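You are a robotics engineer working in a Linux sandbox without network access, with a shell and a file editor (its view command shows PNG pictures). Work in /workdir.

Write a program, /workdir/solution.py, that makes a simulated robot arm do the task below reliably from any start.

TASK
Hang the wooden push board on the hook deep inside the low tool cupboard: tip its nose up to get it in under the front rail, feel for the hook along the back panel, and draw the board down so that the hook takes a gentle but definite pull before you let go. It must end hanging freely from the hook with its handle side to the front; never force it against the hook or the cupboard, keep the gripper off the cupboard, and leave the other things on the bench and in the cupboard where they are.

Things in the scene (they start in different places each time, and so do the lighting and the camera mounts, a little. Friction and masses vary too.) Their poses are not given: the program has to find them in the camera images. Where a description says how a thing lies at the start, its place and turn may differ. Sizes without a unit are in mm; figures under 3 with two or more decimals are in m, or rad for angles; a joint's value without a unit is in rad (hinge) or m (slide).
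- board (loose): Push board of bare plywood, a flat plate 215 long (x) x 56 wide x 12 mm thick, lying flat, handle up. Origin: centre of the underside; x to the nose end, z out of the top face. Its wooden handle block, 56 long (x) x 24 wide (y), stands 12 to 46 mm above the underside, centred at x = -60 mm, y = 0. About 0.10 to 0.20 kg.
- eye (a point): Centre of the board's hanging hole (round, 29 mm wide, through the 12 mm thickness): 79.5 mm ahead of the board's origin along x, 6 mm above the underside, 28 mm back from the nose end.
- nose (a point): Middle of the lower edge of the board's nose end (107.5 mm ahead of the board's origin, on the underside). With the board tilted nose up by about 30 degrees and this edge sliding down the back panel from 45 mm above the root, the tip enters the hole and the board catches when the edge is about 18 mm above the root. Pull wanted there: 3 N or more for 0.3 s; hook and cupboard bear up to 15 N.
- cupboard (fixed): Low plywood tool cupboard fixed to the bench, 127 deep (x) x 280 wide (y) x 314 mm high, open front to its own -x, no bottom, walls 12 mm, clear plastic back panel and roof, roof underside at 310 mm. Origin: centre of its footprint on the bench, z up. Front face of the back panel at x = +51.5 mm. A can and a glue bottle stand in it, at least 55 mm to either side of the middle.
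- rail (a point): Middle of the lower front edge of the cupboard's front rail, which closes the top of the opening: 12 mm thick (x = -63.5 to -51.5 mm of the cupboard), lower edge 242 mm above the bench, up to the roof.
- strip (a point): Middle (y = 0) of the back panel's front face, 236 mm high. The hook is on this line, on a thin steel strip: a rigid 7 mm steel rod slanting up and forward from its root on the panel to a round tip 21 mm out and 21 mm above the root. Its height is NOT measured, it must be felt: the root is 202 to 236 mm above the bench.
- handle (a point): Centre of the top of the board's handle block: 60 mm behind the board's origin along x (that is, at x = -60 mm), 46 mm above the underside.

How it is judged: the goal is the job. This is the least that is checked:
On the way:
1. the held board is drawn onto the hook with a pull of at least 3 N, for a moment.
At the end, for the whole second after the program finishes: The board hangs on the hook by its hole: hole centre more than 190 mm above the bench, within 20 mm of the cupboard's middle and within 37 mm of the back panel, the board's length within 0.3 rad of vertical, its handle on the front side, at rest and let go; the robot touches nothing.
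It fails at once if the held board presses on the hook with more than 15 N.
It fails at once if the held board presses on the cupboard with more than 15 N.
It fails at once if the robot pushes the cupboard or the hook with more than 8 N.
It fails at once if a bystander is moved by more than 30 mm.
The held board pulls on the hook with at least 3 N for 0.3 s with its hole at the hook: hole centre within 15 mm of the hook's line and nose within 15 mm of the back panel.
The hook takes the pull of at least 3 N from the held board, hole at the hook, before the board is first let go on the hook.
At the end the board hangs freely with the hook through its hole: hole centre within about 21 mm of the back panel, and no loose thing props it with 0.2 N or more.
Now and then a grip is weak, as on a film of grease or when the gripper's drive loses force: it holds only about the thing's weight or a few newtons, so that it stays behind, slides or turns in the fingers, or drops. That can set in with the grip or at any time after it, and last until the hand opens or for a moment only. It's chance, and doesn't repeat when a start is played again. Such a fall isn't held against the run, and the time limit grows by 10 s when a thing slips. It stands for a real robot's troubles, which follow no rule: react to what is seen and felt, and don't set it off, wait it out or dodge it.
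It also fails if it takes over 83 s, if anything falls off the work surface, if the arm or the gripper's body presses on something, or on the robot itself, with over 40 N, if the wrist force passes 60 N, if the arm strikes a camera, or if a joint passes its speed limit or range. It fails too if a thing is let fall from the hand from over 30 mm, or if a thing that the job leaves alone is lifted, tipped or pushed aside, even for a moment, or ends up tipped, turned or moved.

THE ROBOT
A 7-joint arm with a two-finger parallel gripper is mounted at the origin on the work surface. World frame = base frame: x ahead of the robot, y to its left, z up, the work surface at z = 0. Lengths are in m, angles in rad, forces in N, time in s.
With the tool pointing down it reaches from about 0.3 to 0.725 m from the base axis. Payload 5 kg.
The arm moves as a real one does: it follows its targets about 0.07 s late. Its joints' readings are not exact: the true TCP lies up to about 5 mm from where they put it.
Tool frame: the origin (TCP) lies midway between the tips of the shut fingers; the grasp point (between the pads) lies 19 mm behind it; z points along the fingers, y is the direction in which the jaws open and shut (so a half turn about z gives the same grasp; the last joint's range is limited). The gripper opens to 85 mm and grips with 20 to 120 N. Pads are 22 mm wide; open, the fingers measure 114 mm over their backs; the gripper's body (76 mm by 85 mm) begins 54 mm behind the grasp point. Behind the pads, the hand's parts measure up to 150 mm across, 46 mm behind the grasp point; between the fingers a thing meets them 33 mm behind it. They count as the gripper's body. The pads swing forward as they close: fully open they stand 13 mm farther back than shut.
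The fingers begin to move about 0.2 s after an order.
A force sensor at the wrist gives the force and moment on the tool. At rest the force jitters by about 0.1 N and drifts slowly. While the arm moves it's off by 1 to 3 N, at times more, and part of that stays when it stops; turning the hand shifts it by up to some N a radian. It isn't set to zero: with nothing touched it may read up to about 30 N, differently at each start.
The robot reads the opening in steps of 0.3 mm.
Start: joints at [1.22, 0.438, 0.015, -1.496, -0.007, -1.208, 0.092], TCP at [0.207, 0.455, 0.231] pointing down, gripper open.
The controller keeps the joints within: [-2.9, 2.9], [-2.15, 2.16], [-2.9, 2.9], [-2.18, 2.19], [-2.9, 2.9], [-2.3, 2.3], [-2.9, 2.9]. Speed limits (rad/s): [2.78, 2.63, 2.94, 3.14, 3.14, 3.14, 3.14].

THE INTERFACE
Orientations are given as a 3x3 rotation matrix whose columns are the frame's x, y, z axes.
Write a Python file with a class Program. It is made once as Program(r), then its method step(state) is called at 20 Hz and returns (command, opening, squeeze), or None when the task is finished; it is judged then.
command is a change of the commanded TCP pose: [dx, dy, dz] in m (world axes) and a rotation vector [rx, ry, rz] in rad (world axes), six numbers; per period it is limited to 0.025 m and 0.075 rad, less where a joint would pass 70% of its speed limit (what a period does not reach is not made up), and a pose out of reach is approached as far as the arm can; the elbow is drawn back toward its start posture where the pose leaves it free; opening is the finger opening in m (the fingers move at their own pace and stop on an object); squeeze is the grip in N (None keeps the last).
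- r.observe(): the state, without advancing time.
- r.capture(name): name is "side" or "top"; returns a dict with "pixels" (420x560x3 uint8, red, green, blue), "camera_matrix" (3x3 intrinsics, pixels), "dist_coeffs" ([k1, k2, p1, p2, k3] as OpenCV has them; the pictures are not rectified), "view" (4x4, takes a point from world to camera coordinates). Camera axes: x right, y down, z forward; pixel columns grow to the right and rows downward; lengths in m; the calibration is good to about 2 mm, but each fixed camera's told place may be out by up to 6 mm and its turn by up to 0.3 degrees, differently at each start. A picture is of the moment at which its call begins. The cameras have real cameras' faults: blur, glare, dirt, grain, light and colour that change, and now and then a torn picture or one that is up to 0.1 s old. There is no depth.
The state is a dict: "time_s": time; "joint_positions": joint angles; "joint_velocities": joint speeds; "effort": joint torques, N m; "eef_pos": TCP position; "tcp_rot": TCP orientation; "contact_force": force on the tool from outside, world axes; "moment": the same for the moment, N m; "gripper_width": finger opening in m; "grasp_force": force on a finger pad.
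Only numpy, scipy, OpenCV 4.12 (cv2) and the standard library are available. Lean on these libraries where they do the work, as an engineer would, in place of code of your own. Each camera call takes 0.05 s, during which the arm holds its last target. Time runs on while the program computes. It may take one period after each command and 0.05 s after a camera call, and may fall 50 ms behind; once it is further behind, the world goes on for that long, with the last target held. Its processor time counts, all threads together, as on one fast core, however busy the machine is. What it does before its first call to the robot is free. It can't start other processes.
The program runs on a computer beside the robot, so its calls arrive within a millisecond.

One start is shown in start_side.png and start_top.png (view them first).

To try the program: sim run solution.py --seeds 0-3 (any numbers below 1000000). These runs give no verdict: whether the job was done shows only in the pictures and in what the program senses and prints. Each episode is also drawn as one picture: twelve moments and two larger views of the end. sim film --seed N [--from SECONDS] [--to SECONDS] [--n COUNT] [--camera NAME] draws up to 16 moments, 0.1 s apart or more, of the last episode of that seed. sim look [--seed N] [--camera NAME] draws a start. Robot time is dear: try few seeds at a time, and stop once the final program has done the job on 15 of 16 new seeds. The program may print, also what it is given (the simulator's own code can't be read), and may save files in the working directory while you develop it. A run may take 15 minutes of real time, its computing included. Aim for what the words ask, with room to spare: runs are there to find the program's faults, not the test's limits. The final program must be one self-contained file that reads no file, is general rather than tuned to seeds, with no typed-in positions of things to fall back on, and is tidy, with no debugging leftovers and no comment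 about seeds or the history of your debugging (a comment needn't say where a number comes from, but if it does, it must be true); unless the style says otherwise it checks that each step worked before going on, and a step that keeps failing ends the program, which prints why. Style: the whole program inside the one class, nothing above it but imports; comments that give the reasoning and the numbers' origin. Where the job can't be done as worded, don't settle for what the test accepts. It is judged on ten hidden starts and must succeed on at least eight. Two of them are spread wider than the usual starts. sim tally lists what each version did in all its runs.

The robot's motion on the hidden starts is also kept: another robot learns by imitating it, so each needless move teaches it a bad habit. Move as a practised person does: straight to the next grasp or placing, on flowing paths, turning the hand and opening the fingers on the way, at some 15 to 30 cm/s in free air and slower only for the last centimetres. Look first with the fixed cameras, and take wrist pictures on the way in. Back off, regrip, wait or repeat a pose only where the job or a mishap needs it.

View /workdir/start_side.png

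View /workdir/start_top.png

```bash
cd /workdir; ls -la; sim --help; sim run --help; sim look --help; sim film --help; nproc; python3 -c "import cv2,scipy,numpy;print(cv2.__version__,scipy.__version__,numpy.__version__)"; python3 -c "import matplotlib"
```

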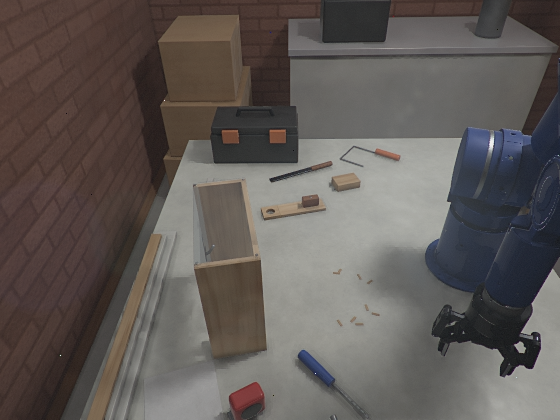

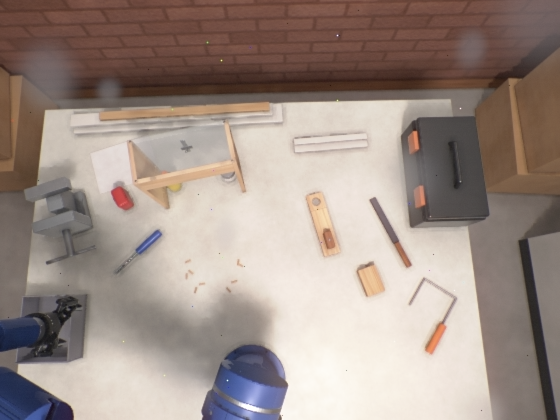

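```text
total 552
drwxr-xr-x  3 agent agent   4096 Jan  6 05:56 .
drwxr-xr-x 23 root  root    4096 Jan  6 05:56 ..
drwxr-xr-x  2 agent agent   4096 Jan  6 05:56 pics
-rw-r--r--  1 agent agent 288744 Jan  1  1970 start_side.png
-rw-r--r--  1 agent agent 259479 Jan  1  1970 start_top.png
usage: sim [-h] {run,look,film,tally} ...

positional arguments:
  {run,look,film,tally}

options:
  -h, --help            show this help message and exit
usage: sim run [-h] [--seeds SEEDS] [--film] program

positional arguments:
  program

options:
  -h, --help     show this help message and exit
  --seeds SEEDS
  --film
usage: sim look [-h] [--seed SEED] [--camera CAMERA]

options:
  -h, --help       show this help message and exit
  --seed SEED
  --camera CAMERA
usage: sim film [-h] [--seed SEED] [--from START] [--to STOP] [--n N]
                [--camera CAMERA]

options:
  -h, --help       show this help message and exit
  --seed SEED
  --from START
  --to STOP
  --n N
  --camera CAMERA
4
4.12.0 1.16.1 2.3.5
Traceback (most recent call last):
  File "<string>", line 1, in <module>
    import matplotlib
ModuleNotFoundError: No module named 'matplotlib'
```

```bash
cd /workdir; mkdir -p data; for s in 0 1 2; do sim look --seed $s; done; ls pics
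cat > grab.py <<'E'
import numpy as np, pickle, time, os
class Program:
    def __init__(s, r):
        s.r=r
        d={'state':r.observe()}
        for n in ('side','top'):
            d[n]=[r.capture(n) for _ in range(3)]
        i=len([f for f in os.listdir('data') if f.startswith('g')])
        pickle.dump(d,open('data/g%02d.pkl'%i,'wb'))
        np.set_printoptions(precision=4,suppress=True)
        if i==0:
            print(d['state'])
            for n in ('side','top'): print({k:v for k,v in d[n][0].items() if k!='pixels'})
    def step(s,st): return None
E
sim run grab.py --seeds 0-0; ls data; sim tally
```

```text
picture: /workdir/pics/look_1.png
picture: /workdir/pics/look_2.png
picture: /workdir/pics/look_3.png
look_1.png
look_2.png
look_3.png
seed 0: ran (1.6 s)
  peaks (forces smoothed over 0.04 s; joint_speed as a share of its limit): {'wrist_N': 0.03, 'joint_speed': 0.0}
  printed:
    {'time_s': 0.0, 'joint_positions': array([ 1.2203,  0.4381,  0.0151, -1.4968, -0.0067, -1.208 ,  0.0917]), 'joint_velocities': array([-0.0017, -0.0007, -0.0014,  0.0001,  0.0008,  0.0023,  0.0002]), 'effort': array([ -0.0534, -52.164 ,  -3.3438,  18.937 ,  -1.1021,  -0.0061,
             0.0511]), 'eef_pos': array([0.2063, 0.455 , 0.2308]), 'tcp_rot': array([[ 0.4129,  0.9108, -0.0005],
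           [ 0.9108, -0.4129, -0.0012],
           [-0.0013, -0.    , -1.    ]]), 'contact_force': array([  7.6464,  14.8165, -24.8253]), 'moment': array([ 0.3523, -0.4476, -0.1598]), 'grasp_force': 0.0, 'gripper_width': 0.085316}
    {'camera_matrix': array([[403.7717,   0.    , 279.5   ],
           [  0.    , 403.7717, 209.5   ],
           [  0.    ,   0.    ,   1.    ]]), 'dist_coeffs': array([-0.,  0.,  0.,  0.,  0.]), 'view': array([[-0.9998, -0.0194, -0.0032,  0.5245],
           [-0.0095,  0.6175, -0.7866,  0.1807],
           [ 0.0172, -0.7864, -0.6175,  1.1763],
           [ 0.    ,  0.    ,  0.    ,  1.    ]])}
    {'camera_matrix': array([[380.6775,   0.    , 277.7937],
           [  0.    , 380.1525, 209.64  ],
           [  0.    ,   0.    ,   1.    ]]), 'dist_coeffs': array([-0.0553,  0.0612, -0.0003,  0.0012, -0.0208]), 'view': array([[ 0.0217, -0.9998,  0.0037, -0.0983],
           [-0.9753, -0.022 , -0.2199,  0.5414],
           [ 0.2199,  0.0011, -0.9755,  1.1942],
           [ 0.    ,  0.    ,  0.    ,  1.    ]])}
1 run
g00.pkl
version 1, grab.py: 1 runs, on seeds 0; peak wrist force 0 N, highest fall 0 mm, largest shift of a thing to be left alone 0 mm
The program as it stands hasn't run.
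```

View /workdir/pics/look_1.png

```bash
cd /workdir; sim run grab.py --seeds 1-11 | grep -c ran; ls data pics
cat > mont.py <<'E'
import pickle,cv2,numpy as np,glob
fs=sorted(glob.glob('data/g*.pkl'))
for n in ('top','side'):
    ims=[pickle.load(open(f,'rb'))[n][0]['pixels'][:,:,::-1] for f in fs]
    cv2.imwrite(f'pics/m_{n}.png',np.vstack([np.hstack(ims[i:i+3]) for i in range(0,12,3)]))
E
python3 mont.py
```

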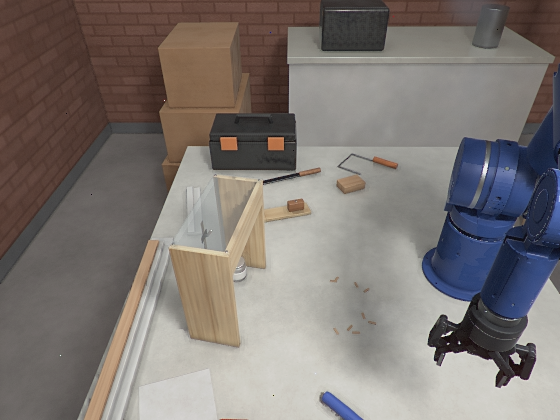

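```text
11
data:
g00.pkl
g01.pkl
g02.pkl
g03.pkl
g04.pkl
g05.pkl
g06.pkl
g07.pkl
g08.pkl
g09.pkl
g10.pkl
g11.pkl

pics:
look_1.png
look_2.png
look_3.png
```

View /workdir/pics/m_top.png

View /workdir/pics/m_side.png

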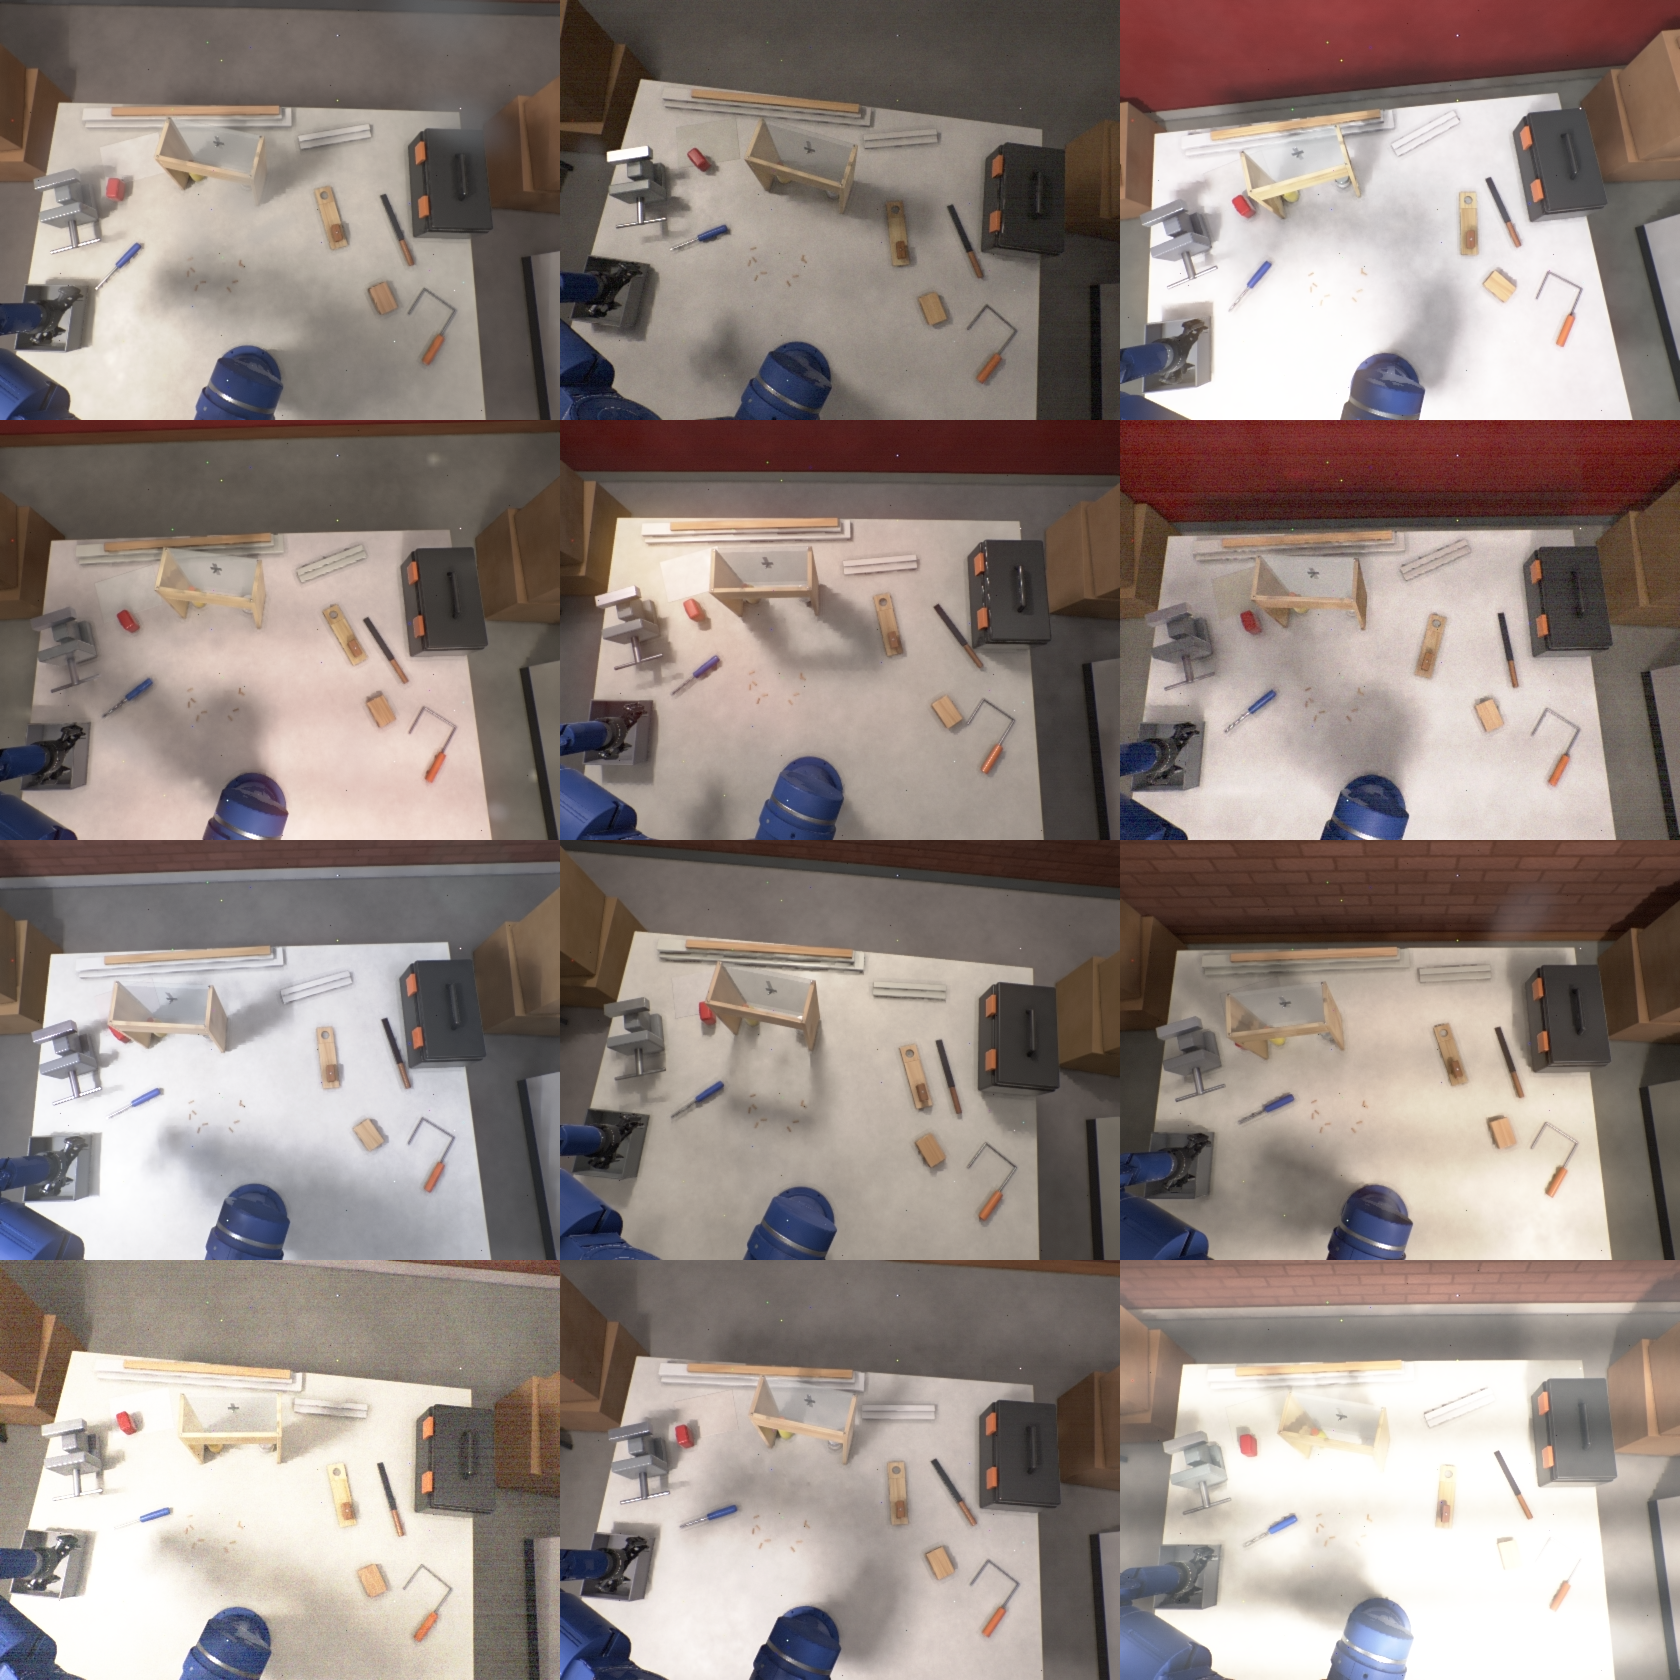

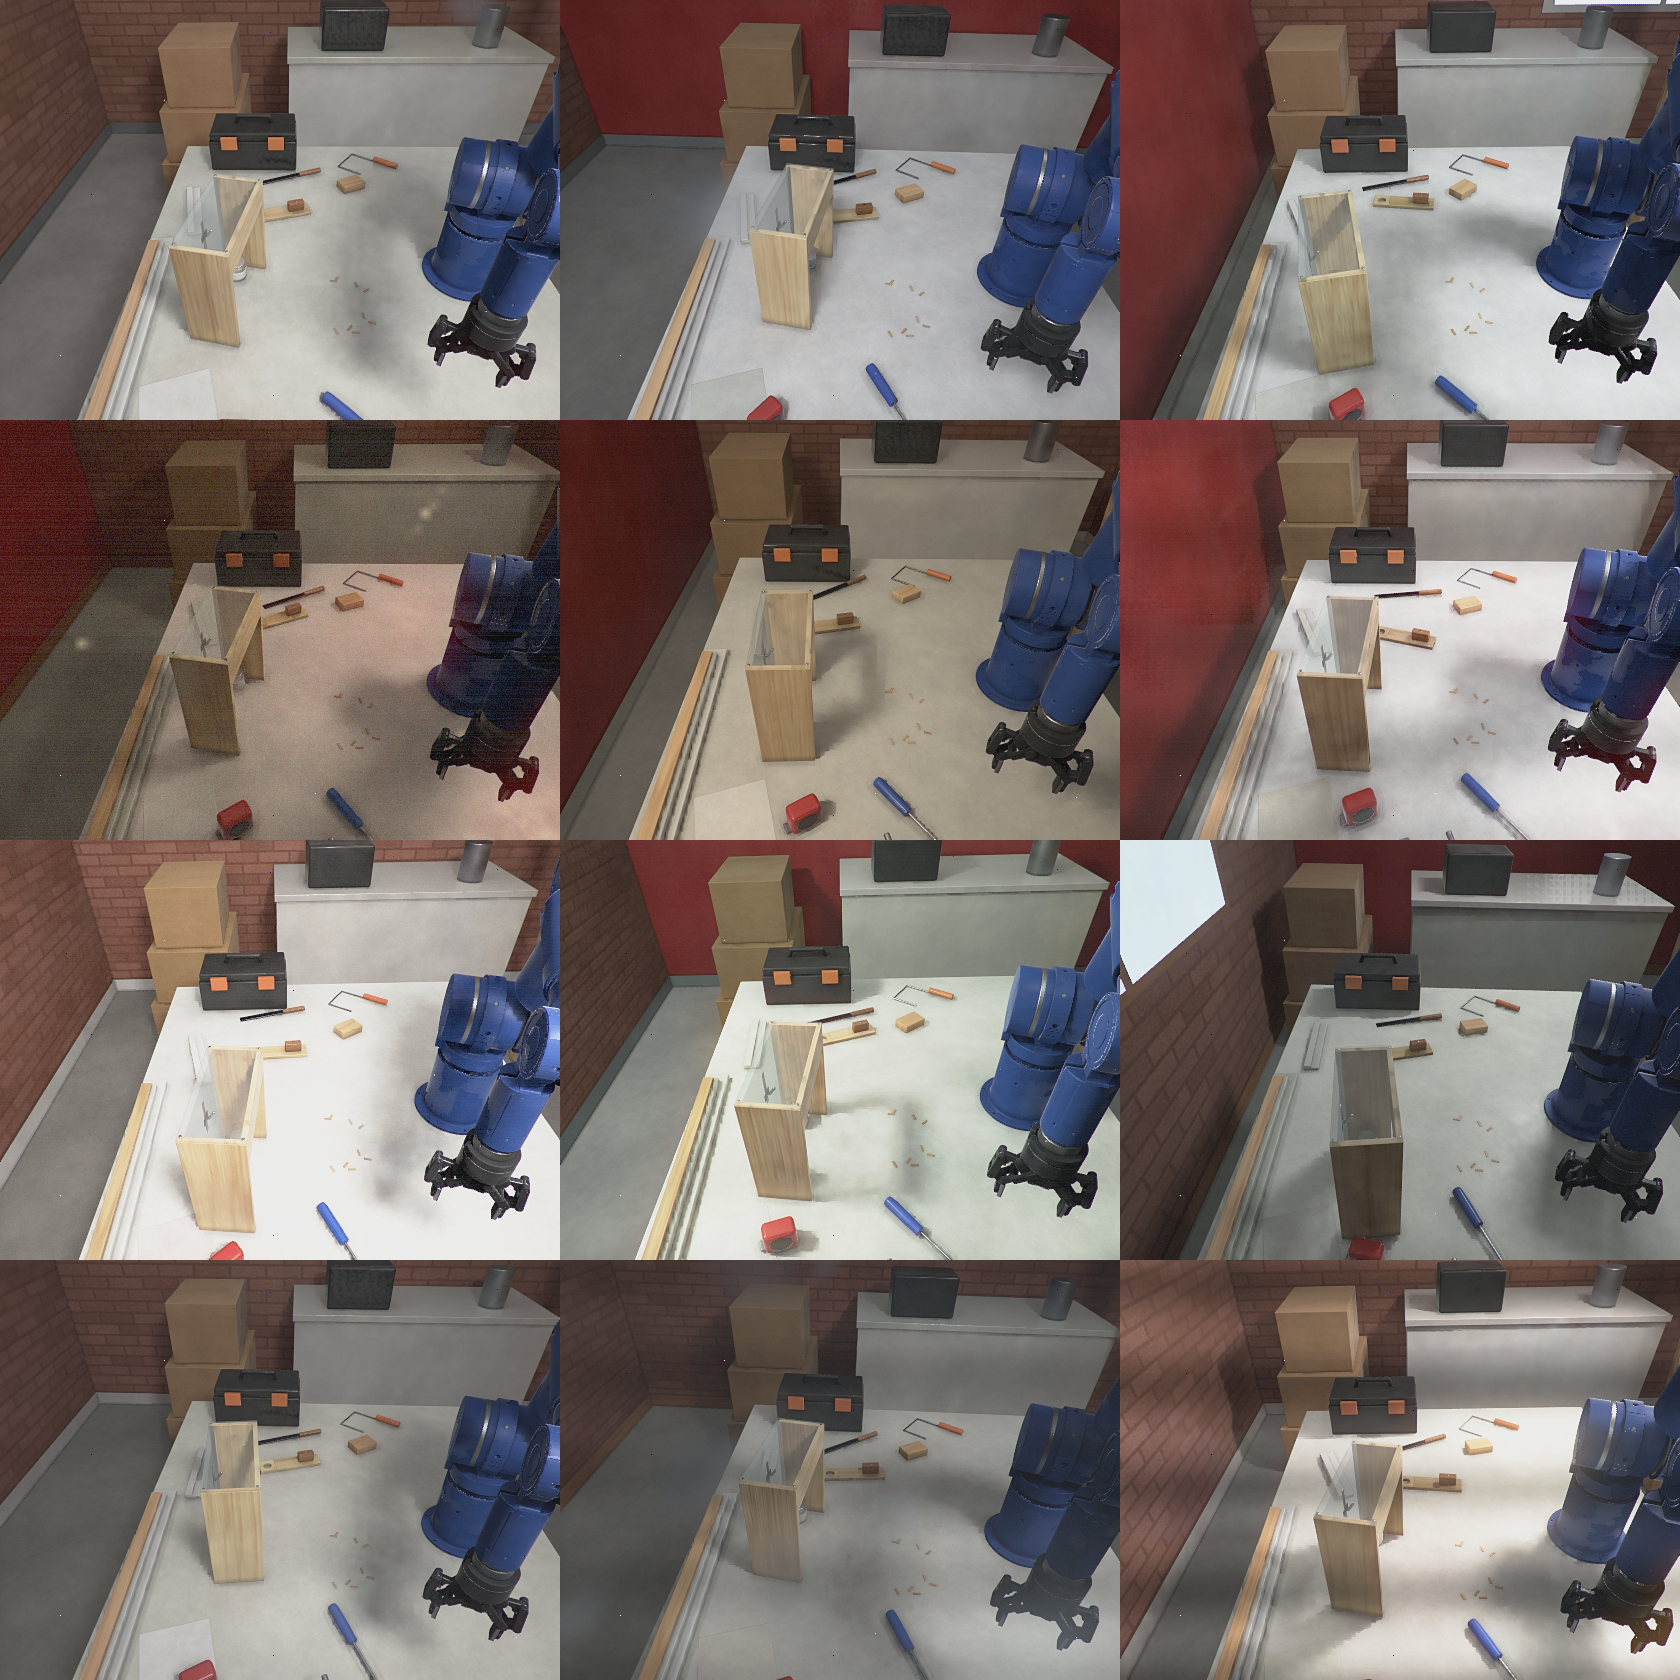

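```bash
cd /workdir; cat > z.py <<'E'
import pickle,cv2,numpy as np,glob
fs=sorted(glob.glob('data/g*.pkl'))
rows=[]
for i in (0,1,2,9,11):
    d=pickle.load(open(fs[i],'rb'))
    im=np.mean([c['pixels'] for c in d['top']],0)[90:270,100:380]
    print([c['pixels'].mean().round(1) for c in d['top']],[c['pixels'].mean().round(1) for c in d['side']])
    for n in('top','side'):
        V=d[n][0]['view'];print(n,-V[:3,:3].T@V[:3,3])
    ch=np.log((im[...,0]+im[...,1]+20)/(2*im[...,2]+20))
    ch=np.clip(ch*400+40,0,255)
    rows.append(cv2.resize(np.hstack([im[...,::-1],np.dstack([ch]*3)]).astype(np.uint8),None,fx=3,fy=3,interpolation=cv2.INTER_CUBIC))
cv2.imwrite('pics/z.png',np.vstack(rows[:3]));cv2.imwrite('pics/z2.png',np.vstack(rows[3:]))
rows=[]
for i in (0,2,6,7):
    d=pickle.load(open(fs[i],'rb'))
    im=np.mean([c['pixels'] for c in d['side']],0)[160:400,150:340]
    rows.append(cv2.resize(im[...,::-1].astype(np.uint8),None,fx=4,fy=4,interpolation=cv2.INTER_CUBIC))
cv2.imwrite('pics/z3.png',np.vstack([np.hstack(rows[:2]),np.hstack(rows[2:])]))
E
python3 z.py
```

View /workdir/pics/z.png

View /workdir/pics/z2.png

View /workdir/pics/z3.png

```text
[np.float64(129.1), np.float64(157.4), np.float64(129.1)] [np.float64(119.8), np.float64(119.5), np.float64(119.5)]
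top [ 0.26750591 -0.0877344   1.28437963]
side [0.50588233 0.82360996 0.87021837]
[np.float64(99.4), np.float64(111.5), np.float64(111.2)] [np.float64(112.6), np.float64(120.1), np.float64(112.6)]
top [ 0.26468441 -0.0957171   1.26751346]
side [0.50735968 0.83195484 0.87416326]
[np.float64(161.0), np.float64(152.8), np.float64(152.8)] [np.float64(117.3), np.float64(119.7), np.float64(117.1)]
top [ 0.26686547 -0.06705843  1.26626735]
side [0.52236052 0.82104478 0.86604088]
[np.float64(173.1), np.float64(199.1), np.float64(173.2)] [np.float64(111.0), np.float64(110.9), np.float64(111.1)]
top [ 0.28160422 -0.09285545  1.28317818]
side [0.49811805 0.84454795 0.86849924]
[np.float64(190.3), np.float64(187.6), np.float64(200.9)] [np.float64(122.7), np.float64(120.4), np.float64(111.7)]
top [ 0.27821746 -0.08646514  1.30049046]
side [0.52263539 0.80970431 0.87461505]
```

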